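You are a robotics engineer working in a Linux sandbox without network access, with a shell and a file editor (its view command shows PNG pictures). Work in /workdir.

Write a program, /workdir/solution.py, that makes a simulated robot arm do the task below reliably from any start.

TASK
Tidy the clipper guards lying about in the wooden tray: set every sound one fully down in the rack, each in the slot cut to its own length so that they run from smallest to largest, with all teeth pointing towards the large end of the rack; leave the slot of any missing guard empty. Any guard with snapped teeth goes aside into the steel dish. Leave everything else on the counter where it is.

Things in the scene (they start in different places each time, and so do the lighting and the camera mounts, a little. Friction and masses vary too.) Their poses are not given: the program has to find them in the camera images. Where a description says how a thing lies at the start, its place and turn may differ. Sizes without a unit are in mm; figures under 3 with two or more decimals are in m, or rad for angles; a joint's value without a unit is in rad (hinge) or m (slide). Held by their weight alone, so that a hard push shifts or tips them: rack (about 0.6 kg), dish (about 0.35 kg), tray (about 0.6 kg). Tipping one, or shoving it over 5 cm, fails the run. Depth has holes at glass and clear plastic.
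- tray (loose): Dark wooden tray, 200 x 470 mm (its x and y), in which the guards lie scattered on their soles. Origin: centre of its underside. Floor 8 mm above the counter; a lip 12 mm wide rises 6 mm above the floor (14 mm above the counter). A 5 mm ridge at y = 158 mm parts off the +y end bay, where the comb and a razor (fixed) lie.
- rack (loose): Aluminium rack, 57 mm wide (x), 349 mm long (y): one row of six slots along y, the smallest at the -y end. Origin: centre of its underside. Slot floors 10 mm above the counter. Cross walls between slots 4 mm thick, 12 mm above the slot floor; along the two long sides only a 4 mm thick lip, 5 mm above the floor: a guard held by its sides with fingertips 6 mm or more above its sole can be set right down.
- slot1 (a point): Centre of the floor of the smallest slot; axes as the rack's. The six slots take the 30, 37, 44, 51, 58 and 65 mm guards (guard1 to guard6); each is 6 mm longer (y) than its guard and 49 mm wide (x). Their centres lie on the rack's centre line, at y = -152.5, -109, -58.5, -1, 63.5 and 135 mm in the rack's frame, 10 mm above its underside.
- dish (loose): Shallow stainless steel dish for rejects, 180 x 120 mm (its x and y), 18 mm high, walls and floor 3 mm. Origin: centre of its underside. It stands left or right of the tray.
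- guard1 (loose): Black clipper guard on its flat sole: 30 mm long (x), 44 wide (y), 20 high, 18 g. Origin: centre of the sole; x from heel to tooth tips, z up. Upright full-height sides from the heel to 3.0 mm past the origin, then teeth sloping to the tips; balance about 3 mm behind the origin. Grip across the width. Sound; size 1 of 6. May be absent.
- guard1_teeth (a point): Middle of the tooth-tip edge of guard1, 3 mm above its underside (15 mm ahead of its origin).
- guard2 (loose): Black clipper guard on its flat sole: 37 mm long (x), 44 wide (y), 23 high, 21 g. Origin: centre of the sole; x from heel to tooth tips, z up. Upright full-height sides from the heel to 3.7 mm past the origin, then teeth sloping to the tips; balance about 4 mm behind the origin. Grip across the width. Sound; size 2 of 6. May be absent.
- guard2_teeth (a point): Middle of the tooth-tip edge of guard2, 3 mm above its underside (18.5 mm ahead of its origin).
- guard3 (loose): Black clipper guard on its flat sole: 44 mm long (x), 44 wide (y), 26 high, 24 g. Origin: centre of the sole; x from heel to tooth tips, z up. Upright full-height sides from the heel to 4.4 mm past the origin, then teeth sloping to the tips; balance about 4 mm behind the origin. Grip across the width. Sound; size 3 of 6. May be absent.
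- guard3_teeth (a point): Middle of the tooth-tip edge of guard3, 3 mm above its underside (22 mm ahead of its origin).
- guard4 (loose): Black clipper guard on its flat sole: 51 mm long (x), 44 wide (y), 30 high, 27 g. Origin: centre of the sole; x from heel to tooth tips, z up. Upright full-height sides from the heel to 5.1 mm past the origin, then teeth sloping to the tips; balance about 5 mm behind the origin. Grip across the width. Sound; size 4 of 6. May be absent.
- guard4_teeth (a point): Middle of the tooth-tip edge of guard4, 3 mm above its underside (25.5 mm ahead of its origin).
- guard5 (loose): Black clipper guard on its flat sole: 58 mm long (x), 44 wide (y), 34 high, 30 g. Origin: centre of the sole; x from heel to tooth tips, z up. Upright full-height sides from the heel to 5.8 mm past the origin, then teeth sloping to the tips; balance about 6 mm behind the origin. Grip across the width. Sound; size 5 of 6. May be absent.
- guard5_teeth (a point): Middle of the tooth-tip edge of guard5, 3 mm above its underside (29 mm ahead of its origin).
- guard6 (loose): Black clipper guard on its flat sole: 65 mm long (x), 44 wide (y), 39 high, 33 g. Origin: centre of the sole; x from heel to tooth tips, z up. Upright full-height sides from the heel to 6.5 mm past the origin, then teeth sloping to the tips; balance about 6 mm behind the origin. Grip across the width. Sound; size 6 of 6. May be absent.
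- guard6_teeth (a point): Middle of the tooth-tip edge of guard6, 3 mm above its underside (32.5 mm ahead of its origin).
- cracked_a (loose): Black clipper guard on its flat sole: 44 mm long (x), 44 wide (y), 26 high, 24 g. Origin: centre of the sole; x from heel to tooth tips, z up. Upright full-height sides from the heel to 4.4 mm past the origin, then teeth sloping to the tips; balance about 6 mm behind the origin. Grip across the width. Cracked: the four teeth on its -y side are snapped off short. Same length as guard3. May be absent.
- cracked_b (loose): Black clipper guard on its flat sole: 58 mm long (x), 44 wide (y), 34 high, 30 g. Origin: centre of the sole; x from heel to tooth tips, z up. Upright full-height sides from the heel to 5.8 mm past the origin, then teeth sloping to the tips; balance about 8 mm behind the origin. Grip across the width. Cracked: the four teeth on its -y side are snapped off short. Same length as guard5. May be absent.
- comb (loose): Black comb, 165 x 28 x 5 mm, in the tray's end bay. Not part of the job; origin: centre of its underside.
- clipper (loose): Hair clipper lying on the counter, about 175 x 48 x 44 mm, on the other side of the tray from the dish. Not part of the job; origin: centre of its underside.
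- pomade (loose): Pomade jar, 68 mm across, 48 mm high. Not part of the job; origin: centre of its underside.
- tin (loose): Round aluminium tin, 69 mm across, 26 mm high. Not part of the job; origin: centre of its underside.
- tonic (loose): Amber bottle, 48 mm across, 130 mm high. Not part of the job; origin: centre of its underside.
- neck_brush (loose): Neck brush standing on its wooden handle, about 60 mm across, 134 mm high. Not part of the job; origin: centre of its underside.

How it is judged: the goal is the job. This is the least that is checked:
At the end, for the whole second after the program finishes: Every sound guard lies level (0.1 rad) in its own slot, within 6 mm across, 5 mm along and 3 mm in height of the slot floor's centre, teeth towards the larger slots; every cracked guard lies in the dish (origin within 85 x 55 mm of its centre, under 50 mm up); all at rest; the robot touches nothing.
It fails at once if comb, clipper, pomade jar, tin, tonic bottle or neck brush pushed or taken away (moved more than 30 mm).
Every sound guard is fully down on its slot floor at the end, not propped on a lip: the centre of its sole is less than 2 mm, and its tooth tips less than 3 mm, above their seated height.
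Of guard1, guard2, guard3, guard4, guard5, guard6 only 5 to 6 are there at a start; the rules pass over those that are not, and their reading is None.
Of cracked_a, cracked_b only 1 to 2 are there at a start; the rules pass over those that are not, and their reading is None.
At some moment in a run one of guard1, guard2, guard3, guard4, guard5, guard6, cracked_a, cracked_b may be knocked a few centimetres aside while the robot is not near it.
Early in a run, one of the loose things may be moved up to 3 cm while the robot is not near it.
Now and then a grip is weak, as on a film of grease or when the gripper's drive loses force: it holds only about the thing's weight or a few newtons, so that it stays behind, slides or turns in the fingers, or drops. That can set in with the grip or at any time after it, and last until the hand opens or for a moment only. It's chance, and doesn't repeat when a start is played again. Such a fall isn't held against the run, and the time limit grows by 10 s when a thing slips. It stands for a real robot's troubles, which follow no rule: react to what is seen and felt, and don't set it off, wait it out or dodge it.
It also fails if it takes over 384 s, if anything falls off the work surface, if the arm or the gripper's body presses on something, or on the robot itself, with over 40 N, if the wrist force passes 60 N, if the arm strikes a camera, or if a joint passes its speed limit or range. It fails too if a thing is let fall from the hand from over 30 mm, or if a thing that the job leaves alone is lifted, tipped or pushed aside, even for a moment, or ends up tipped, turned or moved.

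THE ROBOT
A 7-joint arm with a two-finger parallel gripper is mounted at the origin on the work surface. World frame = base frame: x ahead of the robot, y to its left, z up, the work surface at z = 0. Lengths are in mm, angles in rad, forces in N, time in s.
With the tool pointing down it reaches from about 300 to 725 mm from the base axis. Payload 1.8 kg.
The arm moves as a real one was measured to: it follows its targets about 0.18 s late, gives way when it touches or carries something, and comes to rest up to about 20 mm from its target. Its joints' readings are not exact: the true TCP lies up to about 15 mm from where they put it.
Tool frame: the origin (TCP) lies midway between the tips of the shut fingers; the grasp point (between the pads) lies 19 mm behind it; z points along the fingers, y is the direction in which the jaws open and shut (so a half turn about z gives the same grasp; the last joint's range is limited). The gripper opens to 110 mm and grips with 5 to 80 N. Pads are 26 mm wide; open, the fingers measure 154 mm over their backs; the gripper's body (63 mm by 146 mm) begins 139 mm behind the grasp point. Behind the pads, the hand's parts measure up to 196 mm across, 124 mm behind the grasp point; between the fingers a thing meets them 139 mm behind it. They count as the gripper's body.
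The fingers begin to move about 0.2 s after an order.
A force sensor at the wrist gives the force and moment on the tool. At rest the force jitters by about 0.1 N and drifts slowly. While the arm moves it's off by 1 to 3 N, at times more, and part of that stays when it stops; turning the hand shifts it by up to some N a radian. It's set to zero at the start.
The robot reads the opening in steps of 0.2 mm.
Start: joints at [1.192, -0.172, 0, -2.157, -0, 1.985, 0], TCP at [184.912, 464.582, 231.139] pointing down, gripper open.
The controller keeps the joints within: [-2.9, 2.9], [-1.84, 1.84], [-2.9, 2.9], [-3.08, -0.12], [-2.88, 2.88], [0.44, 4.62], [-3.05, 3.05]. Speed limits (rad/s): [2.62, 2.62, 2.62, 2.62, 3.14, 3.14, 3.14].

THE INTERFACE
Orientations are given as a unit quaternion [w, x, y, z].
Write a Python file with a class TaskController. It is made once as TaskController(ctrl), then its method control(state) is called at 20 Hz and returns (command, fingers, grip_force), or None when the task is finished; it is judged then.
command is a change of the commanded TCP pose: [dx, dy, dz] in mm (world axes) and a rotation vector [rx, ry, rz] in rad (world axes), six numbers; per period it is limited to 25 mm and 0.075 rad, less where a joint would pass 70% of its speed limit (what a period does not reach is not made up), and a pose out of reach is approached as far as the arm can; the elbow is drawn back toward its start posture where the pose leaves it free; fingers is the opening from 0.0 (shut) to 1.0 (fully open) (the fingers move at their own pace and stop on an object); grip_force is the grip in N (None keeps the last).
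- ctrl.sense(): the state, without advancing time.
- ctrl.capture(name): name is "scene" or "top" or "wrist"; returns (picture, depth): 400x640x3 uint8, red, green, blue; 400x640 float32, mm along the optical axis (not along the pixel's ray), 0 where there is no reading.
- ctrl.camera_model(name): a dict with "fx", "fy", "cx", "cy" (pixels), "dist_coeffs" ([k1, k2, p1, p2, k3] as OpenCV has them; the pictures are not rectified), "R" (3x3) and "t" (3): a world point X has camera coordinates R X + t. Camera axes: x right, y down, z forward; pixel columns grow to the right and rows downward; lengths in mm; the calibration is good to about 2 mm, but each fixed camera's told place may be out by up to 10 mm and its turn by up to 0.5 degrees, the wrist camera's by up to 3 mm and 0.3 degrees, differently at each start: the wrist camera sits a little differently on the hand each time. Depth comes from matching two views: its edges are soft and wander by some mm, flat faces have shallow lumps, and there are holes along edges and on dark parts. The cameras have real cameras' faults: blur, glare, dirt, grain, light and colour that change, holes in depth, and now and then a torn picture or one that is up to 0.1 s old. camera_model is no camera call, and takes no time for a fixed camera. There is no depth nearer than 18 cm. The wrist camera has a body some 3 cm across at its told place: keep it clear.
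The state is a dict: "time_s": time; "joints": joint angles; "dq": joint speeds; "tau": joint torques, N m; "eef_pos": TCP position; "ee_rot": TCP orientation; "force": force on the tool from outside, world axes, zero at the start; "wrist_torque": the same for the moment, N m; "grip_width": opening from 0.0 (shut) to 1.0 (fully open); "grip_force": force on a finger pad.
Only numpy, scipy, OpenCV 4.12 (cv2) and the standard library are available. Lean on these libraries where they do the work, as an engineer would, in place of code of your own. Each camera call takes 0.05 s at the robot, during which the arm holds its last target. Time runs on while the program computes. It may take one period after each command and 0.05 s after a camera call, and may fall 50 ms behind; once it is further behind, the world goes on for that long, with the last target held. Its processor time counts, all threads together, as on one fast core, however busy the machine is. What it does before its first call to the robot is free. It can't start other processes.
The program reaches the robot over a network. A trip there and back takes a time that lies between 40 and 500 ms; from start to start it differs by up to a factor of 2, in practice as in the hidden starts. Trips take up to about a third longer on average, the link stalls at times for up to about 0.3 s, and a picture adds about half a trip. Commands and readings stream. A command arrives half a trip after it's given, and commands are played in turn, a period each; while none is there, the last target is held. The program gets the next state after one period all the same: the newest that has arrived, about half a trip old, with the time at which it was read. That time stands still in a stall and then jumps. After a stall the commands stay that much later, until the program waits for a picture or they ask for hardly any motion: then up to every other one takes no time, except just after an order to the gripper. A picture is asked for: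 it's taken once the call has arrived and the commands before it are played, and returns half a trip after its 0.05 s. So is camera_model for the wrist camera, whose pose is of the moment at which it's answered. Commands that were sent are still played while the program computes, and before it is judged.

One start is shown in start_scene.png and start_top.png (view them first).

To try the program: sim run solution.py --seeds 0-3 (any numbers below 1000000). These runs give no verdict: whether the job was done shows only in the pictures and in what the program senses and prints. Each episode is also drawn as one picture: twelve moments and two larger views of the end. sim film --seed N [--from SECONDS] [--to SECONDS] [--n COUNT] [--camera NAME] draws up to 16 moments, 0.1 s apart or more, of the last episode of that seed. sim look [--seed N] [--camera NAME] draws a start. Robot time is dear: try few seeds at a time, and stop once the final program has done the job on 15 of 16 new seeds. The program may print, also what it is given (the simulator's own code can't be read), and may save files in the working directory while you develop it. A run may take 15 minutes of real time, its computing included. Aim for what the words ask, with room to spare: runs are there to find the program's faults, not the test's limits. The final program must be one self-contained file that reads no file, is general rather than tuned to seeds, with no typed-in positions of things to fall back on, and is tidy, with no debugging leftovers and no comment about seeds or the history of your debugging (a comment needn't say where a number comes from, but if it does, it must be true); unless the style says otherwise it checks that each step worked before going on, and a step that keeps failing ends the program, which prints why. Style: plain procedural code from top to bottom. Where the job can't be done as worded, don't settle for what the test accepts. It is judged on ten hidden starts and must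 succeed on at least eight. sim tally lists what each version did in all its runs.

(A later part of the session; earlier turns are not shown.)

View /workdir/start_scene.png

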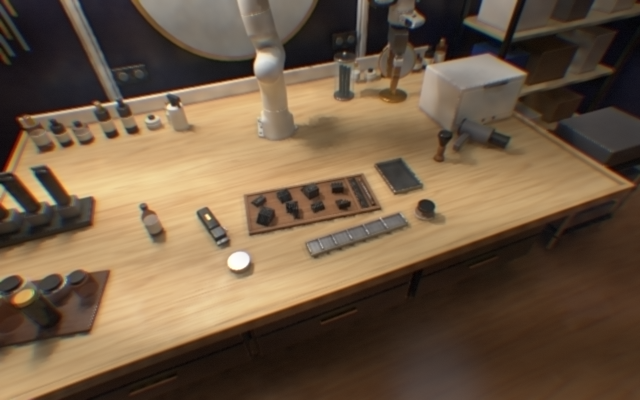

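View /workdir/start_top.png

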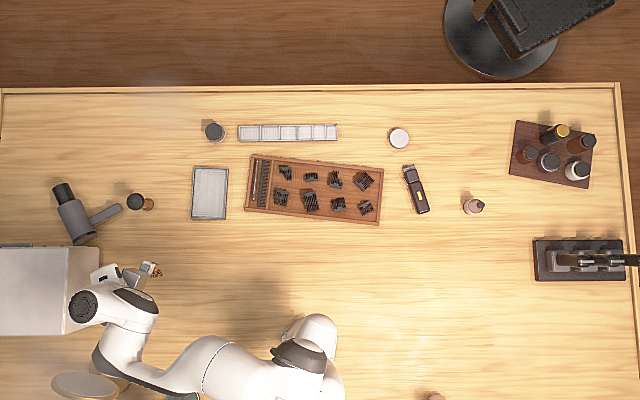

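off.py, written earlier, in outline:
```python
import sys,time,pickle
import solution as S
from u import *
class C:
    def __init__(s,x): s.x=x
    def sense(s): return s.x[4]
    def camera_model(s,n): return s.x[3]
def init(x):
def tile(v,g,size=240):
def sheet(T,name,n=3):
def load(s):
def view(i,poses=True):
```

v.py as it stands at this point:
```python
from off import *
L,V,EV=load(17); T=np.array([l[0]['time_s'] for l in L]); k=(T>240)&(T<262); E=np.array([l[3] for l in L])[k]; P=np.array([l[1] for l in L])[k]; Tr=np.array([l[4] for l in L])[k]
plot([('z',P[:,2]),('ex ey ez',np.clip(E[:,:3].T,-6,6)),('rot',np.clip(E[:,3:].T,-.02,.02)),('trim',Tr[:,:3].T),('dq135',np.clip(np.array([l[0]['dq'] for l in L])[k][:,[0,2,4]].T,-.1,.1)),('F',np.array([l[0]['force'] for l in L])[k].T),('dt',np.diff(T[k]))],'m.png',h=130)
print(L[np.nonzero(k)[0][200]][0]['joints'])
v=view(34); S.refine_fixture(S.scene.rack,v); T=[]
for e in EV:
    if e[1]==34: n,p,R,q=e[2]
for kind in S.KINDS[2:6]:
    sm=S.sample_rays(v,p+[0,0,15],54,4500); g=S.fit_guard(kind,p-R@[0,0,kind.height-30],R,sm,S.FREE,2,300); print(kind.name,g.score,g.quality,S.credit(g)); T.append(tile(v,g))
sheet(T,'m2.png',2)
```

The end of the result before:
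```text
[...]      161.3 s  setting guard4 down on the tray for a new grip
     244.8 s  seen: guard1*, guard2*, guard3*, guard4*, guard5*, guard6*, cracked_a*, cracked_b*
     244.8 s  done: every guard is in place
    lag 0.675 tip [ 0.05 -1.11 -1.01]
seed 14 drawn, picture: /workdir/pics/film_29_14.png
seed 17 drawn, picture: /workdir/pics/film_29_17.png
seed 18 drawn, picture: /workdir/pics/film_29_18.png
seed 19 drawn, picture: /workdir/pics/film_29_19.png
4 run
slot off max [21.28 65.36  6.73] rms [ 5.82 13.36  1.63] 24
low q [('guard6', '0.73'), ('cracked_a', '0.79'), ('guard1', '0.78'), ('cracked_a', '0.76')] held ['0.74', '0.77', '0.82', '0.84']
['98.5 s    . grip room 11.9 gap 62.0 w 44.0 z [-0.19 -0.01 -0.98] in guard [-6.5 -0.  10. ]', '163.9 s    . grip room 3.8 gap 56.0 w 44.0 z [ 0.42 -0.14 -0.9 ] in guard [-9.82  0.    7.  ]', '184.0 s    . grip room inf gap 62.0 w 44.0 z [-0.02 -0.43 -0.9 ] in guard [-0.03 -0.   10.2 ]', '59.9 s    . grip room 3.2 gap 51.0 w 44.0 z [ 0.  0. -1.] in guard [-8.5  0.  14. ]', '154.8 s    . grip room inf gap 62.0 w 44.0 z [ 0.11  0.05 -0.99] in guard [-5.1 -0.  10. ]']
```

```bash
cd /workdir; export OMP_NUM_THREADS=1 OPENBLAS_NUM_THREADS=1; sed -n '/190.0 s  seen/,$p' d/r14.txt | cut -c1-150; cat > v.py <<'E'
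from off import *
L,V,EV=load(18)
for e in EV:
    if e[0]=='id' and e[1]<5: print(e[1],e[2][0],e[2][1],round(e[2][3],2))
vs=[view(i) for i in range(5)]; cv2.imwrite('m.png',cv2.resize(cm(S.height_map(vs,S.solid_points),-3,50)[50:220],None,fx=3,fy=3,interpolation=0))
E
python3 v.py
```

View /workdir/m.png

```bash
cd /workdir; sed -n '1,470p' solution.py
```

```bash
cd /workdir; sed -n '850,$p' solution.py
```

```text
     190.0 s  seen: guard1 (in place), guard3 (in place), guard4 (in place), guard6 (in place), guard2, cracked_a (in place)
     195.8 s    . v38 id guard2 q 0.90 [ 424.73 -200.13    8.  ] up [0. 0. 1.]
     195.8 s  picking up guard2
     201.4 s    . lower short 0.5 maxlat [1.52 0.58] end [ 1.41 -0.55 -0.46] rot [-0.09 -0.18 -0.11] dF [-0.14  0.12  0.09]
     203.5 s  guard2 slipped out of the fingers
     218.9 s  seen: guard1 (in place), guard3 (in place), guard4 (in place), guard6 (in place), guard2, cracked_a (in place)
     224.8 s    . v45 id guard2 q 0.87 [ 424.9  -199.93    8.  ] up [0. 0. 1.]
     224.8 s  picking up guard2
     230.5 s    . lower short -0.3 maxlat [0.88 0.39] end [ 0.88 -0.36  0.31] rot [-0.06 -0.19  0.02] dF [0.09 0.12 0.3 ]
     235.8 s    . v46 held [-3.41 -0.   10.19] up [-0. -0. -1.] q 0.86 exp [-2.83  0.    8.99] w 40.8
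     239.1 s    . v47 held [-3.3  -0.    9.98] up [-0.  0. -1.] q 0.85 exp [-3.41 -0.   10.19] w 40.8
     247.4 s    . lower short 1.3 maxlat [0.36 0.93] end [ 0.12  0.92 -1.34] rot [0.05 0.03 0.11] dF [-0.4   0.27  1.73]
     250.2 s    . v48 id guard2 q 0.83 slot off [-0.42 -1.59 -0.37] rot [ 0.   -0.   -0.01]
     250.2 s  guard2 is in place
     266.4 s  seen: guard1 (in place), guard2 (in place), guard3 (in place), guard4 (in place), guard6 (in place), cracked_a (in place)
     266.4 s  done: every guard is in place
    lag 0.8166 tip [-0.78  1.36 -2.05]
    DUMP /workdir/d/new_20614_1799233249790972018.pkl
1 guard6 [448.693 141.016   8.   ] 0.89
2 guard2 [460.289  47.404   8.   ] 0.88
2 cracked_b [470.579 -45.831   8.   ] 0.83
3 guard1 [ 481.447 -134.621    8.   ] 0.71
2 guard4 [511.628 113.11    8.   ] 0.72
1 guard4 [539.649 152.076   8.   ] 0.81
2 guard5 [558.357 -34.503   8.   ] 0.85
2 cracked_a [545.732  54.957   8.   ] 0.55
3 guard1 [ 568.894 -120.554    8.   ] 0.92
```

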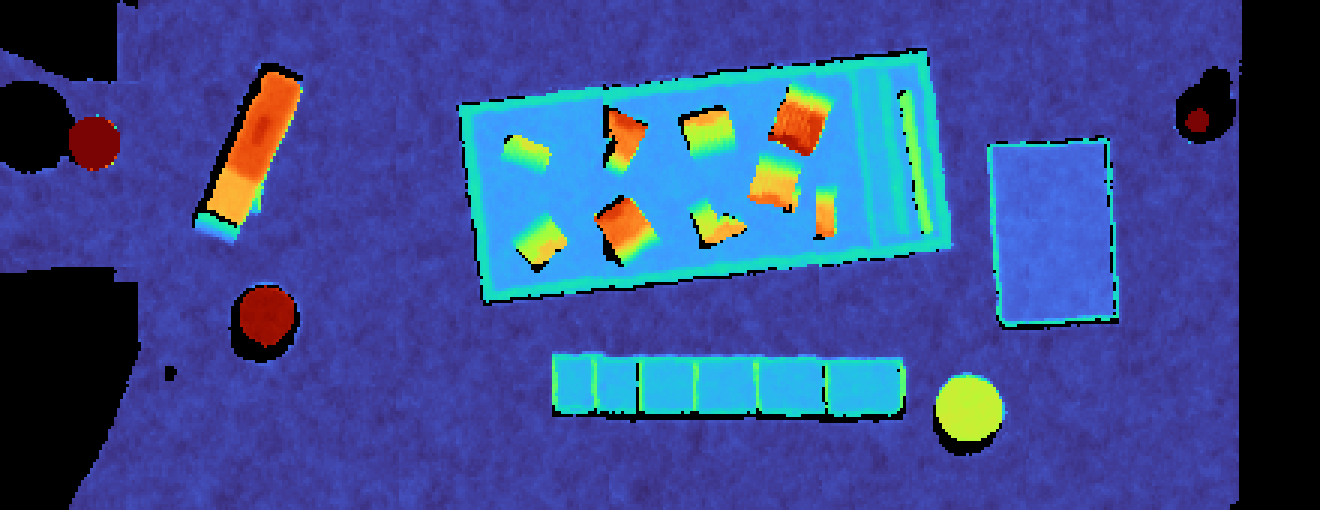

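```text
"""Sort the clipper guards from the tray into the rack, and the cracked ones into the dish.

Everything is measured in the wrist camera's depth pictures. Each picture is levelled on the
counter and tied to the fingertips, so that errors of the joint readings and of the camera's
mount drop out. Functions that move the robot are generators, yielding one command a period.
Lengths are in mm, angles in rad, forces in N.
"""
from types import SimpleNamespace as Record

import cv2
import numpy as np
from scipy import fft, ndimage, optimize
from scipy.spatial.transform import Rotation

cv2.setNumThreads(1)

# ---------------------------------------------------------------- the things

WIDTH = 44.0
HEEL = 10.0                                      # length of a guard's solid heel block
TOOTH_TIP = 5.0                                  # height of the teeth at their tips
SIZES = [(30, 20), (37, 23), (44, 26), (51, 30), (58, 34), (65, 39)]
SLOT_Y = [-152.5, -109.0, -58.5, -1.0, 63.5, 135.0]
TRAY_FLOOR, RACK_FLOOR, DISH_FLOOR = 8.0, 10.0, 3.0
WALL_TOP = 22.0

# ---------------------------------------------------------------- the robot

PERIOD = 0.05
FULL_OPEN = 110.0
GRIP_FORCE = 25.0
BUMP_FORCE = 18.0
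PAD_HALF = 13.0
FINGER_TAPER = 0.45                              # thickness gained per mm above the tip
TIP_ABOVE_SOLE = 10.0
CARRY_MARGIN, HOVER_MARGIN = 11.0, 23.0          # of a carried guard and of the empty fingers, over all guards
DISH_HOVER_Z = 125.0                             # tall things may stand right next to the dish
PICK_LEAN, PUT_LEAN = 0.45, 0.95                 # the most that the hand leans from pointing down
YAW_RANGE = 2.6                                  # of the hand, about the arm's direction
LINKS = [(0, 333, 0), (0, 0, -1), (0, 316, 1), (82.5, 0, 1), (-82.5, 384, -1), (0, 0, 1), (88, 0, 1)]
FLANGE, TOOL = 107.0, 348.3                      # along the last joint's axis
JOINT_STIFFNESS = np.diag([40.0, 30, 50, 25, 35, 25, 10])
FLANGE_STIFFNESS = np.diag([400.0, 400, 400, 15, 15, 15])
JOINT_FRICTION = 0.92 * np.array([0.77, 1.2, 0.62, 1.0, 0.85, 0.55, 0.51])
FRICTION_TURN = 0.0004 * np.array([1, 1, 1.5, 2, 3, 3, 3])
SAG_FORCE = 1.5
ELBOW_PULL = 0.045                               # per period, on the third joint's target
TO_SI = np.array([1e-3, 1e-3, 1e-3, 1, 1, 1])
TRACK_NONE, TRACK_ALL, TRACK_LEVEL = np.zeros(6), np.ones(6), np.array([1, 1, 0, 1, 1, 1])

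# ---------------------------------------------------------------- limits of the work

CELL = 3.0                                       # of the height map
MAP_ORIGIN, MAP_SHAPE = np.array([180.0, -660.0]), (230, 440)
MAP_XY = np.dstack(np.indices(MAP_SHAPE)) * CELL + MAP_ORIGIN
GOOD_FIT, FAIR_FIT = 0.66, 0.45                  # share of the rays that agree with a guard's model
MAX_ROUNDS, MAX_GRIPS = 10, 5                    # surveys in all; grips of one guard in a round

bot = Record()
scene = Record()


class Setback(Exception):
    """A step did not work; the scene is looked over again."""


def say(text):
    print(f"{bot.state['time_s']:6.1f} s  {text}")


# ================================================================ geometry

UP = np.array([0.0, 0, 1])


def turn(vector):
    return cv2.Rodrigues(np.asarray(vector, float))[0]


def turn_vector(R):
    return Rotation.from_matrix(R).as_rotvec()


def about_z(angle):
    return turn([0, 0, angle])


def wrap(angle):
    return (angle + np.pi) % (2 * np.pi) - np.pi


def heading(vector):
    return np.arctan2(vector[1], vector[0])


def pointing_down(yaw):
    return about_z(yaw) @ np.diag([1.0, -1, -1])


def unit(vector):
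    return vector / max(np.linalg.norm(vector), 1e-9)


def to_local(pose, xy):
    """World xy into the frame of a thing that stands at pose = (x, y, yaw)."""
    return (np.asarray(xy)[..., :2] - pose[:2]) @ about_z(pose[2])[:2, :2]


def to_world(pose, xy):
    return np.asarray(xy) @ about_z(pose[2])[:2, :2].T + pose[:2]


def pose_change(p_to, R_to, p_from, R_from):
    return np.r_[p_to - p_from, turn_vector(R_to @ R_from.T)]


# ================================================================ models

def box_planes(low, high):
    return np.vstack([np.c_[np.eye(3), high], np.c_[-np.eye(3), -np.array(low, float)]])


def guard_kind(name, size, cracked):
    """A guard as convex parts (rows n, d with n.x <= d), its teeth merged into wedges."""
    length, height = SIZES[size]
    half, side, knee, tip = length / 2, WIDTH / 2, length / 10, TOOTH_TIP
    normal = unit(np.array([height - 2 - tip, 0, half - knee]))
    wedge = box_planes([-half, 0 if cracked else -side, 0], [half, side, height - 2])
    parts = [box_planes([-half, -side, 0], [HEEL - half, side, height]),
             np.vstack([wedge, np.r_[normal, normal @ [half, 0, tip]]])]
    if cracked:
        parts.append(box_planes([-half, -side / 2, 0], [-0.08 * length, 0, height - 4]))
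    outline = [(-half, 0), (half, 0), (half, tip), (knee, height - 2), (-half, height)]
    return Record(name=name, size=size, cracked=cracked, length=length, height=height,
                  parts=[part.astype(np.float32) for part in parts], slope=np.arctan2(normal[0], normal[2]),
                  corners=np.array([(x, y, z) for x, z in outline for y in (-side, side)]),
                  middle=np.array([-0.17 * length, 4, 0.45 * height] if cracked else [-knee, 0, 0.45 * height]))


KINDS = [guard_kind(f"guard{i + 1}", i, False) for i in range(6)]
KINDS += [guard_kind("cracked_a", 2, True), guard_kind("cracked_b", 4, True)]


def corners(guard):
    return guard.p + guard.kind.corners @ guard.R.T


def placed(held, p, R):
    """A guard, given in the tool frame, in the world when the tool is at p, R."""
    guard = Record(kind=held.kind, p=p + R @ held.p, R=R @ held.R)
    guard.middle, guard.top = guard.p + guard.R @ guard.kind.middle, corners(guard)[:, 2].max()
    return guard


def in_footprint(points, guard, margin):
    """Which points lie, seen from above, within the rectangle round the guard."""
    (x, y), size, angle = cv2.minAreaRect(corners(guard)[:, :2].astype(np.float32))
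    return (np.abs(to_local([x, y, np.radians(angle)], points)) < np.array(size) / 2 + margin).all(-1)


def fixture(name, size, rim, floor, pockets, walls, angles):
    """A thing's height picture at 0.5 mm, with a margin of counter.

    It is rim high, but for the pockets, given as (y, half width, half length), which go down
    to floor, and for the cross walls, given by their y.
    """
    half = np.array(size) / 2
    x, y = np.meshgrid(*[np.arange(-h - 12, h + 12.1, 0.5) for h in half], indexing="ij")
    heights = np.zeros(x.shape, np.float32)
    patches = [(0, *half, rim)] + [(*pocket, floor) for pocket in pockets] + [(y, half[0], 2, WALL_TOP) for y in walls]
    for centre, half_x, half_y, z in patches:
        cover = np.clip((half_x - np.abs(x)) * 2 + 0.5, 0, 1) * np.clip((half_y - np.abs(y - centre)) * 2 + 0.5, 0, 1)
        heights += cover * (z - heights)
    return Record(name=name, half=half, floor=floor, pockets=pockets, angles=angles, pose=None, top=heights.max(),
                  heights=heights, filled=heights.copy(), envelope=cv2.dilate(heights, np.ones((7, 7))), x=x, y=y)


def make_fixtures():
    fan = np.radians(np.arange(-28, 29, 4))
    slots = [(y, 24.5, length / 2 + 3) for y, (length, _) in zip(SLOT_Y, SIZES)]
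    walls = [y - half - 2 for y, _, half in slots] + [172.5]
    scene.rack = fixture("rack", (57, 349), 15, RACK_FLOOR, slots, walls, np.r_[fan, fan + np.pi])
    for centre, (length, height) in zip(SLOT_Y, SIZES):
        along = scene.rack.y - centre
        inside = (np.abs(scene.rack.x) < WIDTH / 2) & (np.abs(along) < length / 2)
        scene.rack.filled[inside] += np.interp(along[inside], [-length / 2, length / 10, length / 2], [height, height - 2, TOOTH_TIP])
    scene.tray = fixture("tray", (200, 470), 14, TRAY_FLOOR, [(-33.75, 88, 189.25), (191.75, 88, 31.25)], [], fan)
    scene.dish = fixture("dish", (180, 120), 18, DISH_FLOOR, [(0, 87, 57)], [], fan)


def within(thing, xy, margin=0.0):
    return (np.abs(to_local(thing.pose, xy)) < thing.half + margin).all(-1)


def heights_under(thing, picture, pose, points):
    """What a height picture of the thing, stood at pose, has under each point."""
    index = (to_local(pose, points) + thing.half + 12) * 2
    return ndimage.map_coordinates(picture, np.moveaxis(index, -1, 0), order=1, output=float)


def floor_at(xy):
    return next((thing.floor for thing in (scene.rack, scene.tray, scene.dish) if within(thing, xy)), 0.0)


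def in_work_area(points):
    """Which points lie over tray, rack or dish, or between tray and rack; not over the tray's end bay."""
    in_tray, in_rack = to_local(scene.tray.pose, points), to_local(scene.rack.pose, points)
    between = (in_tray[..., 0] * to_local(scene.tray.pose, scene.rack.pose)[0] > 0) & (np.abs(in_rack[..., 1]) < 175)
    between &= in_rack[..., 0] * to_local(scene.rack.pose, scene.tray.pose)[0] > 0
    in_bay = within(scene.tray, points) & (in_tray[..., 1] > 165)
    return (between | within(scene.tray, points) | within(scene.rack, points, 10) | within(scene.dish, points)) & ~in_bay


def surface_under(points):
    """The height of counter, tray, rack or dish under each point, walls thickened a little."""
    return np.max([heights_under(thing, thing.envelope, thing.pose, points) for thing in (scene.rack, scene.tray, scene.dish)], 0)


# ================================================================ moving the arm

def jacobians(joints):
    """The Jacobians of the TCP and of the flange, in m and rad."""
    R, p, axes, origins = np.eye(3), np.zeros(3), [], []
    for (a, d, twist), angle in zip(LINKS, joints):
        R = R @ turn([twist * np.pi / 2, 0, 0])
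        p = p + R @ [a, 0, d]
        R = R @ about_z(angle)
        axes.append(R[:, 2])
        origins.append(p)
    axes, origins = np.array(axes), np.array(origins)
    return [np.vstack([np.cross(axes, p + R[:, 2] * reach - origins).T / 1000, axes.T]) for reach in (TOOL, FLANGE)]


def read_pose(state):
    return np.array(state["eef_pos"], float), Rotation.from_quat(state["ee_rot"], scalar_first=True).as_matrix()


def opening():
    return bot.state["grip_width"] * FULL_OPEN


def goal_as_read():
    """The goal, which is kept in the levelled frame, in terms of the robot's own readings."""
    return bot.p + [0, 0, bot.counter_z], bot.levelling.T @ turn(bot.lean) @ pointing_down(bot.yaw)


def pose_error():
    return pose_change(*goal_as_read(), *read_pose(bot.state))


def step(track=TRACK_NONE):
    """One period towards the goal, with the joints' friction made up for.

    Each joint sticks until its spring overcomes its friction, so the target is led by that
    torque in the direction in which the joint last had to move. What error is left is
    integrated away along the axes given by track.
    """
    joints = np.asarray(bot.state["joints"])
    if bot.state["time_s"] > bot.last_reading:
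        bot.last_reading = bot.state["time_s"]
        cap = np.repeat([3.0, 0.02], 3)
        bot.trim += track * np.repeat([1.0, 0.5], 3) * PERIOD * np.clip(pose_error(), -cap, cap)
    p, R = goal_as_read()
    p, R = p + bot.trim[:3], turn(bot.trim[3:]) @ R

    J, J_flange = jacobians(joints)
    inverse = np.linalg.pinv(J)
    elbow_drift = -ELBOW_PULL * bot.elbow * (np.eye(7) - inverse @ J)[:, 2]
    wanted = inverse @ (pose_change(p, R, *bot.aimed) * TO_SI) + elbow_drift
    bot.aimed, bot.elbow = (p, R), bot.elbow + wanted[2]
    bot.sliding = np.clip(bot.sliding + wanted / FRICTION_TURN, -1, 1)
    stiffness = JOINT_STIFFNESS + J_flange.T @ FLANGE_STIFFNESS @ J_flange
    lead = J @ np.linalg.solve(stiffness, JOINT_FRICTION * bot.sliding + SAG_FORCE * J[2]) / TO_SI

    command = pose_change(p + lead[:3], turn(lead[3:]) @ R, *bot.sent)
    command /= max(1, np.linalg.norm(command[:3]) / 23, np.linalg.norm(command[3:]) / 0.072,
                   np.abs(inverse @ (command * TO_SI)).max() / 0.08)
    bot.sent = bot.sent[0] + command[:3], turn(command[3:]) @ bot.sent[1]
    yield command, bot.fingers / FULL_OPEN, GRIP_FORCE


def wait(seconds, track=TRACK_NONE):
    for _ in range(round(seconds / PERIOD)):
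        yield from step(track)


def move(p, yaw=None, lean=None, speed=300.0, track=TRACK_NONE, stop=None):
    """Move the goal smoothly; speed is the peak, and stop() may cut the move short."""
    start = np.r_[bot.p, bot.yaw, bot.lean]
    way = np.r_[p, bot.yaw if yaw is None else yaw, bot.lean if lean is None else lean] - start
    distance, angle = np.linalg.norm(way[:3]), np.linalg.norm(way[3:])
    seconds = np.pi / 2 * max(distance / speed, angle / 1.4, np.sqrt(distance / 500))
    count = int(seconds / PERIOD) + 2
    for i in range(1, count + 1):
        now = start + way * (1 - np.cos(np.pi * i / count)) / 2
        bot.p, bot.yaw, bot.lean = now[:3], now[3], now[4:]
        yield from step(track)
        if np.linalg.norm(bot.state["force"]) > BUMP_FORCE and way[2] < 0.9 * distance:
            bot.p = bot.p - pose_error()[:3] + 5 * UP
            raise Setback("the hand bumped into something")
        if stop and stop():
            break


def settle(tolerance, z_tolerance=2.5, patience=2.5, catch_up=True):
    """Let the arm catch up, then steer it until it rests at the goal or patience runs out."""
    if catch_up:
        yield from wait(bot.lag)
    errors = []
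    for _ in range(round(patience / PERIOD)):
        errors.append(pose_error())
        error, drift = errors[-1], np.ptp(errors[-6:], axis=0)
        near = np.hypot(*error[:2]) < tolerance and abs(error[2]) < z_tolerance and np.linalg.norm(error[3:]) < 0.025
        if near and len(errors) >= 6 and np.hypot(*drift[:2]) < 0.6 * tolerance:
            return
        yield from step(TRACK_ALL)


def rise(z, speed=150.0):
    if bot.p[2] < z:
        yield from move([*bot.p[:2], z], speed=speed)


def lower(p, speed, force_limit):
    """Go down to p, stopping on a force. Returns how far above p the hand came to rest."""
    unloaded = bot.state["force"][2]
    track = TRACK_LEVEL if np.linalg.norm(p[:2] - bot.p[:2]) < 2 else TRACK_NONE

    def pressed():
        return bot.state["force"][2] - unloaded > force_limit

    yield from move(p, speed=speed, track=track, stop=pressed)
    for _ in range(round(bot.lag / PERIOD)):
        if pressed():
            break
        yield from step(track)
    reached = bot.p[2] - pose_error()[2]
    if pressed():
        bot.p = np.r_[bot.p[:2], max(bot.p[2], reached - 1)]
    return reached - p[2]


def set_fingers(width):
    """Order an opening and wait until the fingers have got there, or have stopped on something."""
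    bot.fingers = width
    before, recent = opening(), []
    for _ in range(round(2.5 / PERIOD)):
        yield from step()
        if not recent or bot.state["time_s"] > recent[-1][0]:
            recent.append((bot.state["time_s"], opening()))
        stopped = len(recent) > 4 and abs(recent[-1][1] - recent[-5][1]) < 0.5 and abs(opening() - before) > 2
        if stopped or abs(opening() - width) < 1.5:
            break


def reachable_yaw(yaw, xy):
    """The same yaw, counted from the arm's direction at xy."""
    return heading(xy) + wrap(yaw - heading(xy))


# ================================================================ pictures

def start_camera():
    """Note the wrist camera's rays and told mount, and how late the robot answers."""
    before = bot.ctrl.sense()["time_s"]
    model = bot.ctrl.camera_model("wrist")
    bot.state = bot.ctrl.sense()
    bot.lag = float(np.clip(bot.state["time_s"] - before, 0.1, 0.5)) + 0.45
    p, R = read_pose(bot.state)
    R_camera = np.array(model["R"]).T
    bot.mount_R, bot.mount_p = R.T @ R_camera, R.T @ (-R_camera @ model["t"] - p)
    bot.focal = model["fx"]
    K = np.array([[model["fx"], 0, model["cx"]], [0, model["fy"], model["cy"]], [0, 0, 1]])
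    pixels = np.dstack(np.meshgrid(np.arange(640.0), np.arange(400.0))).reshape(-1, 1, 2)
    flat = cv2.undistortPoints(pixels, K, np.array(model["dist_coeffs"], float)).reshape(400, 640, 2)
    bot.rays = cv2.transform(np.dstack([flat, np.ones((400, 640))]).astype(np.float32), bot.mount_R)
    bot.ray_lengths = np.linalg.norm(bot.rays, axis=2)
    bot.fingertip_readings, bot.fingertip_offset = [], np.zeros(3)


def read_fingertips(points, width):
    """Where the wide-open fingers' TCP appears in the told tool frame, or None."""
    found = []
    for side in (-1, 1):
        x, y, z = points[points[:, 1] * side > 0].T
        pad = (np.abs(x) < 7) & (z > -30) & (z < -12) & (np.abs(y * side - width / 2) < 6)
        if pad.sum() < 60:
            return None
        pad_y = np.median(y[pad])
        flank = (x > 5) & (z > -25) & (z < -12) & (np.abs((y - pad_y) * side - 6) < 2)
        face = (np.abs(x) < 7) & (np.abs(y - pad_y) < 1.5) & (z > -25)
        if flank.sum() < 10:
            return None
        found.append([np.median(x[flank]) - 11.2, pad_y, np.percentile(z[face], 95) + 3.5])
    return np.mean(found, 0)


def fit_counter(points, valid, expected):
    """The counter's slope and its level below the TCP, from the flat patches in view, or None."""
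    def blocks(image):
        return cv2.resize(image, (80, 50), interpolation=cv2.INTER_AREA)

    share = blocks(valid.astype(np.float32))
    grid = blocks(points * valid[..., None]) / np.maximum(share, 1e-3)[..., None]
    step_size = cv2.morphologyEx(grid[..., 2], cv2.MORPH_GRADIENT, np.ones((3, 3)))
    labels = ndimage.label((share > 0.8) & (step_size < 1.8 + abs(expected) / 250))[0]
    patches = [grid[labels == i] for i in np.nonzero(np.bincount(labels.ravel())[1:] >= 25)[0] + 1]
    patches = [patch for patch in patches if abs(patch[:, 2].mean() - expected) < 25]
    if not patches:
        return None
    centred = np.vstack([patch - patch.mean(0) for patch in patches]).astype(float)
    slope = np.linalg.lstsq(centred[:, :2], centred[:, 2], rcond=None)[0]
    levels = np.array([np.median(patch[:, 2] - patch[:, :2] @ slope) for patch in patches])
    sizes = np.array([len(patch) for patch in patches])
    if not bot.levelled:
        return slope, levels[sizes.argmax()]
    for height in (0.0, TRAY_FLOOR):
        likely = np.abs(levels - height - expected) < 4
        if likely.any():
            lowest = likely & (levels < levels[likely].min() + 1.2)
            return slope, np.average(levels[lowest], weights=sizes[lowest]) - height
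    return None


def make_view(depth, state):
    """Turn a depth picture into points in the levelled frame, in which the counter is z = 0."""
    p, R = read_pose(state)
    width = state["grip_width"] * FULL_OPEN
    seen = depth > 0
    in_tool = bot.rays * depth[..., None] + bot.mount_p.astype(np.float32)
    if width > FULL_OPEN - 1 and p[2] > 150:
        reading = read_fingertips(in_tool[seen & (in_tool[..., 2] < 15)], width)
        if reading is not None:
            bot.fingertip_readings.append(reading)
            bot.fingertip_offset = np.median(bot.fingertip_readings, 0)
    in_tool -= bot.fingertip_offset.astype(np.float32)
    finger = seen & (in_tool[..., 2] < 4) & (np.abs(in_tool[..., 0]) < 17) & (np.abs(in_tool[..., 1]) > width / 2 - 1.5)
    clear = cv2.dilate(finger.astype(np.uint8), np.ones((7, 7))) == 0

    counter = fit_counter(cv2.transform(in_tool, R), seen & clear, bot.counter_z - p[2])
    if counter is None or np.hypot(*counter[0]) > 0.07:
        return None
    slope, level = counter
    bot.levelled = True
    bot.levelling, bot.counter_z = turn([-slope[1], slope[0], 0]), p[2] + level
    p, R = p - [0, 0, bot.counter_z], bot.levelling @ R

    # Opening the depth picture bridges the gaps between the teeth, as the guards' models do.
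    size = 2 * round(2.2 * bot.focal / (p[2] + 195)) + 1
    bridged = cv2.morphologyEx(cv2.medianBlur(np.where(seen & clear, depth, np.float32(5000)), 3),
                               cv2.MORPH_OPEN, cv2.getStructuringElement(cv2.MORPH_ELLIPSE, (size, size)))
    bridged_valid = (bridged < 2000) & clear
    no_edge = cv2.morphologyEx(bridged, cv2.MORPH_GRADIENT, np.ones((3, 3))) < bridged * 5 / bot.focal
    return Record(p=p, R=R, eye=p + R @ (bot.mount_p - bot.fingertip_offset), rays=cv2.transform(bot.rays, R),
                  points=cv2.transform(in_tool, np.c_[R, p]), valid=seen & clear,
                  bridged=bridged, bridged_valid=bridged_valid, solid=bridged_valid & no_edge)


def look():
    """Take a levelled view with the arm at rest."""
    for _ in range(4):
        depth = bot.ctrl.capture("wrist")[1]
        bot.state = bot.ctrl.sense()
        p, R = goal_as_read()
        view = None if np.abs(bot.state["dq"]).max() > 0.25 else make_view(depth, bot.state)
        if view is not None:
            # The new levelling must not move the arm.
            R = bot.levelling @ R
            bot.p, bot.lean = p - [0, 0, bot.counter_z], turn_vector(R @ pointing_down(bot.yaw).T)
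            return view
```

```text
            if not any(refine_fixture(thing, view) for view in [best_view(views, thing.pose)] + views):
                thing.pose = None
                raise Setback(f"the {thing.name} was not found")
    scene.guards = take_stock(views)
    say("seen: " + ", ".join(guard.kind.name + (" (in place)" if guard.home else "") for guard in scene.guards))


# ================================================================ picking up

def highest_top():
    """The height of the tallest guard that is, or may come to be, in the way."""
    return max([RACK_FLOOR + SIZES[-1][1]] + [guard.top for guard in scene.guards])


def hover_z(xy):
    """The height at which the fingers may be wide open over xy."""
    return max(highest_top() + HOVER_MARGIN, DISH_HOVER_Z * within(scene.dish, xy, 10))


def other_guards(guard):
    return [other for other in scene.guards if other is not guard]


def as_goal(p, R):
    """A pose of the hand as place, yaw and lean."""
    yaw = reachable_yaw(heading(R[:, 1]) + np.pi / 2, p)
    return p, yaw, turn_vector(R @ pointing_down(yaw).T)


def in_reach(p, R):
    wrist = p - TOOL * R[:, 2]
    radius = np.hypot(*wrist[:2])
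    return radius > 330 and np.hypot(radius - LINKS[6][0], wrist[2] - LINKS[0][1]) < 690


def righting(R, up):
    """The turn that stands a guard on its sole; one on its back goes over its heel."""
    towards = R[:, 2] + 0.4 * R[:, 0] * (R[:, 2] @ up < -0.85)
    return unit(np.cross(towards, up)) * np.arccos(np.clip(R[:, 2] @ up, -1, 1))


def fingertips(width):
    """The four corners of the fingertips in the tool frame."""
    return np.array([(x, y, 0) for x in (-PAD_HALF, PAD_HALF) for y in (-width / 2, width / 2)])


def grips(guard):
    """Ways to grip a guard as (TCP, tool axes, width), the best first."""
    kind, R = guard.kind, guard.R

    def hand(across, pitch=0.0):
        down = unit(across * across[2] - UP)
        return turn(pitch * across) @ np.c_[np.cross(across, down), across, down]

    def plunge(through, R_hand, z):
        return through + R_hand[:, 2] * (z - through[2]) / R_hand[2, 2]

    if abs(R[2, 1]) > 0.75:
        heel = guard.p + R @ [PAD_HALF - kind.length / 2, 0, kind.height / 2]
        return [(plunge(heel, hand(R[:, 2]), heel[2] + 6), hand(R[:, 2]), kind.height)]
    found = []
    pitch = -righting(R, UP) @ R[:, 1]
    for limit in (PICK_LEAN, PICK_LEAN / 2, 0):
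        R_hand = hand(R[:, 1], np.clip(pitch, -limit, limit))
        if in_reach(guard.p, R_hand):
            break
    along = max(-kind.length / (2 if kind.cracked else 10), PAD_HALF + 0.5 - kind.length / 2)
    lowest = floor_at(guard.p) + 7 - (fingertips(WIDTH + 18) @ R_hand.T)[:, 2].min()
    for shift, lift in ((0, 0), (0, 4), (-7, 2), (7, 2), (0, 7)):
        if abs(pitch) < 0.7:
            p = guard.p + R @ [along + shift, 0, TIP_ABOVE_SOLE + lift]
        else:
            p = plunge(guard.middle + shift * R_hand[:, 0], R_hand, guard.middle[2] - 5 + lift)
        found.append((plunge(p, R_hand, max(p[2], lowest)), R_hand, WIDTH))
    if R[2, 2] > 0.995:
        found.append((guard.p + R @ [0, 9 * kind.cracked, 2.0], hand(R[:, 0]), kind.length))
    return found


def easiest_way_round(guard, p, R):
    """Of the two ways round to take a grip, the one that needs the least turning of the hand."""
    def cost(R):
        yaw = as_goal(p, R)[1]
        final = yaw if guard.kind.cracked else yaw + scene.rack.pose[2] + np.pi / 2 - heading(guard.R[:, 0])
        return abs(yaw - bot.yaw) + abs(reachable_yaw(final, p) - yaw) / 2 + 100 * (abs(yaw - heading(p)) > YAW_RANGE)

    return min((R, R @ about_z(np.pi)), key=cost)


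def finger_room(points, p, R, width, gap):
    """How far the nearest thing is from the backs of the fingers, opened to gap round a guard."""
    x, y, z = ((points - p) @ R).T
    beside = (np.abs(x) < PAD_HALF + 2) & (np.abs(y) > width / 2 + 4) & (z < 1.0) & (z > -45)
    room = np.sort(np.abs(y[beside]) - gap / 2 - 2 - FINGER_TAPER * np.maximum(-z[beside], 0))
    return room[12] if len(room) > 12 else np.inf


def choose_grip(guard, view):
    """The best grip that leaves room for the fingers, or else the roomiest."""
    points = view.points[::2, ::2][view.valid[::2, ::2]]
    points = points[(np.linalg.norm(points[:, :2] - guard.middle[:2], axis=1) < 90) & (points[:, 2] > floor_at(guard.p) + 3)]
    options = [Record(p=p, R=R, width=width, gap=width + play, room=finger_room(points, p, R, width, width + play))
               for p, R, width in grips(guard) for play in (18, 12, 7)]
    grip = next((option for option in options if option.room > 1.5), max(options, key=lambda option: option.room))
    grip.R = easiest_way_round(guard, grip.p, grip.R)
    return grip


def part_of_something_larger(guard, view):
    points = solid_points(view)
    points = points[np.abs(points[:, 2] - guard.top) < 8]
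    inside = in_footprint(points, guard, 4).sum()
    return in_footprint(points, guard, 14).sum() - inside > 0.08 * inside


def inspect(guard):
    """Look at a guard from where the hand will take it, and update it. Returns the grip, if one is called for."""
    bot.fingers = FULL_OPEN
    p, R, _ = grips(guard)[0]
    R = easiest_way_round(guard, p, R)
    for attempt in range(4):
        yield from rise(hover_z(p) - 1)
        yield from move([*p[:2], hover_z(p)], as_goal(p, R)[1], np.zeros(3))
        yield from wait(0.6)
        view = yield from look()
        for thing in (scene.rack, scene.dish):
            if within(thing, guard.middle, 25):
                refine_fixture(thing, view)
        seen = identify(view, guard.middle, other_guards(guard), guard)
        if seen is None:
            say(f"nothing lies where {guard.kind.name} seemed to")
            scene.guards, scene.changed = other_guards(guard), True
            return None
        if not in_work_area(seen.middle) and (seen.quality < GOOD_FIT or part_of_something_larger(seen, view)):
            say(f"what looked like {guard.kind.name} is something else")
            scene.guards = other_guards(guard)
            scene.not_guards.append(guard.middle[:2])
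            return None
        if seen.quality < FAIR_FIT:
            guard.middle = p = seen.middle
            continue
        vars(guard).update(vars(seen), home=is_home(seen))
        if guard.home:
            return None
        grip = choose_grip(guard, view)
        p, R = grip.p, grip.R
        well_seen = np.linalg.norm(p[:2] - bot.p[:2]) < 15 and abs(as_goal(p, R)[1] - bot.yaw) < 0.3
        if (well_seen and guard.quality > GOOD_FIT) or attempt >= 2:
            return grip
    raise Setback(f"what looked like {guard.kind.name} cannot be made out from close by")


def pick_up(guard, grip):
    """Take the grip and lift the guard clear of the others. Returns whether it came along."""
    say(f"picking up {guard.kind.name}")
    p, yaw, lean = as_goal(grip.p, grip.R)
    bot.fingers = grip.gap
    tip_drop = -(fingertips(grip.gap) @ grip.R.T)[:, 2].min()
    yield from move(p + grip.R[:, 2] * (guard.top + 6 + tip_drop - p[2]) / grip.R[2, 2], yaw, lean, speed=100)
    yield from settle(1.5)
    if (yield from lower(p - [0, 0, 0.7], 32, 7)) > 4.5:
        raise Setback(f"the fingers met something on the way down to {guard.kind.name}")
    if np.linalg.norm(pose_error()[:3]) > 2.2:
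        yield from settle(1.5, 1.5, patience=1.5, catch_up=False)
    hand_p = bot.p - pose_error()[:3]
    yield from set_fingers(0)
    if not -6 < opening() - grip.width < 3:
        raise Setback(f"the fingers closed to {opening():.0f} mm on {guard.kind.name}")
    bot.grip = opening()
    in_hand = grip.R.T @ (guard.p - hand_p)
    in_hand[1] = grip.R[:, 1] @ (guard.p - grip.p)
    bot.held = Record(kind=guard.kind, p=in_hand, R=grip.R.T @ guard.R)
    yield from rise(highest_top() + CARRY_MARGIN - underside(grip.R), speed=110)
    yield from wait(0.15)
    if lost():
        say(f"{guard.kind.name} stayed behind")
        yield from let_go()
    return bot.held is not None


# ================================================================ putting down

def lost():
    return opening() < bot.grip - 6


def check_grip():
    if lost():
        raise Setback(f"{bot.held.kind.name} slipped out of the fingers")


def underside(R):
    """The height over the TCP of the lowest point of the held guard and the fingertips, with tool axes R."""
    return (np.vstack([corners(bot.held), fingertips(bot.grip + 16) + [0, 0, 1]]) @ R[2]).min()


def hold_over(xy, z, R):
    """The goal, with tool axes R, that holds the guard's middle over xy and its underside at z."""
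    middle = R @ (bot.held.p + bot.held.R @ bot.held.kind.middle)
    return as_goal(np.r_[xy[:2] - middle[:2], z - underside(R)], R)


def hold_over_slot(z):
    """The goal that holds the guard level over its slot, teeth to the large end, its sole at z."""
    R = about_z(scene.rack.pose[2] + np.pi / 2) @ bot.held.R.T
    return as_goal(np.r_[slot_centre(bot.held.kind)[:2], z] - R @ bot.held.p, R)


def fit_for_rack():
    """Whether the guard is held so that the fingertips will clear the rack's lips and walls."""
    held = bot.held
    tips = (fingertips(WIDTH) - held.p) @ held.R
    over_wall = np.abs(tips[:, 0]) > held.kind.length / 2 + 2
    return held.R[2, 2] < -0.97 and abs(held.R[1, 1]) > 0.98 and (tips[:, 2] > np.where(over_wall, 13, 6.5)).all()


def measure_hold():
    """Take a view, and update from it how the guard lies in the hand."""
    for _ in range(3):
        view = yield from look()
        check_grip()
        held = held_guard(view, bot.held)
        if held is not None:
            bot.held = held
            return view
    raise Setback(f"{bot.held.kind.name} cannot be made out in the fingers")


def carry_over(thing, goal_at):
    """Carry the guard to goal_at(carrying height), and find the thing from there."""
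    for _ in range(3):
        yield from move(*goal_at(highest_top() + CARRY_MARGIN), speed=260, stop=lost)
        check_grip()
        yield from wait(0.6)
        view = yield from measure_hold()
        if refine_fixture(thing, view):
            return
        say(f"the {thing.name} is not where it was")
        yield from rise(190)
        yield from wait(0.6)
        view = yield from look()
        thing.pose = search_fixture(thing, height_map([view]))
        refine_fixture(thing, view)
    raise Setback(f"the {thing.name} cannot be made out under the hand")


def free_spot(thing, spots, enough, guard):
    """The first of these spots in the thing that is far enough from the other guards, or else the farthest."""
    spots = to_world(thing.pose, np.array(spots, float))
    room = np.full(len(spots), enough)
    for other in other_guards(guard):
        room = np.minimum(room, np.linalg.norm(spots - other.middle[:2], axis=1))
    return spots[room.argmax()]


def let_go(guard=None):
    """Open the fingers a little and draw them back, noting where the guard was left."""
    if guard is not None:
        vars(guard).update(vars(placed(bot.held, bot.p, turn(bot.lean) @ pointing_down(bot.yaw))))
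    yield from set_fingers(bot.fingers or opening() + 16)
    bot.held = None
    if np.linalg.norm(bot.lean) > 0.15:
        yield from move(bot.p + 45 * turn(bot.lean) @ UP, speed=80)
    yield from rise(hover_z(bot.p), speed=150)
    bot.fingers = FULL_OPEN


def slot_is_blocked(guard):
    """Whether another guard lies in or over this one's slot."""
    spots = to_world(scene.rack.pose, [(x, SLOT_Y[guard.kind.size] + y * guard.kind.length)
                                       for x in (-18, 0, 18) for y in (-0.35, 0, 0.35)])
    return any(in_footprint(spots, other, 0).any() for other in other_guards(guard))


def put_in_rack(guard):
    """Set the held guard down in its slot. Returns False, still holding it, if it is held amiss."""
    kind = bot.held.kind
    if not fit_for_rack():
        return False
    if slot_is_blocked(guard):
        raise Setback(f"another guard lies in the slot of {kind.name}")
    yield from carry_over(scene.rack, hold_over_slot)
    if not fit_for_rack():
        return False
    for _ in range(3):
        yield from move(*hold_over_slot(WALL_TOP + 7), speed=60)
        yield from settle(1.5, patience=1.0)
        refine_fixture(scene.rack, (yield from measure_hold()))
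        if not fit_for_rack():
            return False
        yield from move(*hold_over_slot(WALL_TOP + 5), speed=30)
        yield from settle(0.8, patience=5.0)
        short = yield from lower(hold_over_slot(RACK_FLOOR - 1.5)[0], 22, 5)
        check_grip()
        if short < 4:
            yield from let_go(guard)
            return True
        if short > 16:
            break
        say(f"{kind.name} stopped {short - 1.5:.1f} mm above its slot's floor")
    raise Setback(f"{kind.name} does not go down into its slot")


def put_in_dish(guard):
    """Set the held guard down in the dish, with the hand turned so that both ends of the dish are in view."""
    def goal_at(z):
        spot = free_spot(scene.dish, [(x, 0) for x in range(-40, 41, 4)], 70.0, guard)
        return hold_over(spot, z, pointing_down(scene.dish.pose[2] + across))

    across = min((np.pi / 2, -np.pi / 2), key=lambda yaw: abs(yaw - bot.yaw)
                 + 100 * (abs(scene.dish.pose[2] + yaw - heading(scene.dish.pose)) > YAW_RANGE))
    yield from carry_over(scene.dish, goal_at)
    yield from move(*goal_at(26), speed=80)
    yield from wait(0.4)
    if (yield from lower(goal_at(DISH_FLOOR - 1.5)[0], 28, 5)) > 12:
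        raise Setback(f"{guard.kind.name} met something on the way into the dish")
    yield from let_go(guard)
    return True


def put_on_tray(guard):
    """Set the held guard down on a free part of the tray, turned as far upright as the hand can lean."""
    say(f"setting {bot.held.kind.name} down on the tray for a new grip")
    spots = sorted(((x, y) for x in (-35, 0, 35) for y in range(-165, 91, 15)), key=lambda spot: np.hypot(*spot))
    spot = free_spot(scene.tray, spots, 100.0, guard)
    swing = righting(bot.held.R, -UP)
    swing = unit(swing) * min(np.linalg.norm(swing), PUT_LEAN)

    def awkwardness(yaw):
        """The hand is to lean across the arm's direction, and over the tray's middle."""
        leaning = -(pointing_down(yaw) @ turn(swing))[:2, 2]
        return (8 * abs(leaning @ unit(spot)) - leaning @ (scene.tray.pose[:2] - spot) / 100
                + 0.1 * abs(yaw - bot.yaw))

    yaw = min(heading(spot) + np.arange(-4, 5) * np.pi / 8, key=awkwardness)
    R, carry_z = pointing_down(yaw) @ turn(swing), highest_top() + CARRY_MARGIN
    yield from rise(carry_z - underside(turn(bot.lean) @ pointing_down(bot.yaw)), speed=110)
    yield from move(*hold_over(spot, carry_z + 4, pointing_down(yaw)), speed=260)
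    yield from move(*hold_over(spot, carry_z, R), speed=100)
    yield from move(*hold_over(spot, TRAY_FLOOR + 22, R), speed=80)
    yield from settle(3.0, patience=1.0)
    yield from lower(hold_over(spot, TRAY_FLOOR - 1, R)[0], 22, 4)
    yield from let_go(guard)


def check_placed(guard):
    """Look at the guard that was just let go."""
    yield from wait(0.6)
    view = yield from look()
    refine_fixture(scene.dish if guard.kind.cracked else scene.rack, view)
    if guard.kind.cracked:
        seen = identify(view, guard.middle, other_guards(guard), guard)
    else:
        seen = seated_guard(view, guard.kind)
    if seen is None or seen.quality < FAIR_FIT or not is_home(seen):
        raise Setback(f"{guard.kind.name} does not lie as it should")
    vars(guard).update(vars(seen), home=True)
    say(f"{seen.kind.name} is in place")


def back_off():
    """Put down whatever a setback has left in the hand, and get clear."""
    if bot.fingers == FULL_OPEN:
        return
    yield from wait(0.3)
    if bot.held is not None and opening() > 12:
        yield from put_on_tray(Record())
    else:
        yield from let_go()


# ================================================================ the job

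def tidy():
    """Put away the guards that are not in place, from the rack outwards."""
    waiting = sorted((guard for guard in scene.guards if not guard.home),
                     key=lambda guard: abs(to_local(scene.rack.pose, guard.p)[0]))
    passed_over = 0
    while waiting:
        guard = waiting.pop(0)
        for _ in range(MAX_GRIPS):
            grip = yield from inspect(guard)
            if grip is None:
                break
            if grip.room < 0 and passed_over < len(waiting):
                say(f"{guard.kind.name} is hemmed in and has to wait")
                waiting.append(guard)
                passed_over += 1
                break
            scene.changed, passed_over = True, 0
            # Size and damage are only trusted when the guard is seen flat on its sole.
            trusted = guard.R[2, 2] > 0.995 and abs(guard.p[2] - floor_at(guard.p)) < 2 and guard.quality > GOOD_FIT
            if trusted:
                scene.handled.add(guard.kind.name)
            if not (yield from pick_up(guard, grip)):
                continue
            if trusted and (yield from (put_in_dish if guard.kind.cracked else put_in_rack)(guard)):
                yield from check_placed(guard)
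                break
            yield from put_on_tray(guard)
        else:
            raise Setback(f"{guard.kind.name} cannot be set on its sole")


def all_accounted_for():
    kinds = [guard.kind for guard in scene.guards]
    cracked = sum(kind.cracked for kind in kinds)
    return cracked >= 1 and len(kinds) - cracked >= 5 and len(kinds) >= len(scene.handled)


def job():
    make_fixtures()
    scene.guards, scene.handled, scene.not_guards = [], set(), []
    p, R = read_pose(bot.state)
    bot.p, bot.yaw, bot.lean = p, heading(R[:, 0]), np.zeros(3)
    bot.sent = bot.aimed = p, R
    bot.elbow = bot.state["joints"][2]
    bot.trim, bot.sliding, bot.last_reading = np.zeros(6), np.zeros(7), -1.0
    bot.levelled, bot.levelling, bot.counter_z = False, np.eye(3), 0.0
    bot.fingers, bot.held = FULL_OPEN, None
    start_camera()

    whole_reach = True
    for _ in range(MAX_ROUNDS):
        try:
            yield from back_off()
            yield from survey(whole_reach)
            was_whole, whole_reach, scene.changed = whole_reach, False, False
            yield from tidy()
            if scene.changed:
                continue
            if all_accounted_for():
                say("done: every guard is in place")
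                return
            if was_whole:
                say("stopping: all guards in sight are in place, but there seem to be too few")
                return
            whole_reach = True
        except Setback as setback:
            say(setback)
    say("stopping: too many steps have failed")


class TaskController:
    def __init__(self, ctrl):
        bot.ctrl = ctrl
        self.commands = job()

    def control(self, state):
        bot.state = state
        return next(self.commands, None)
```

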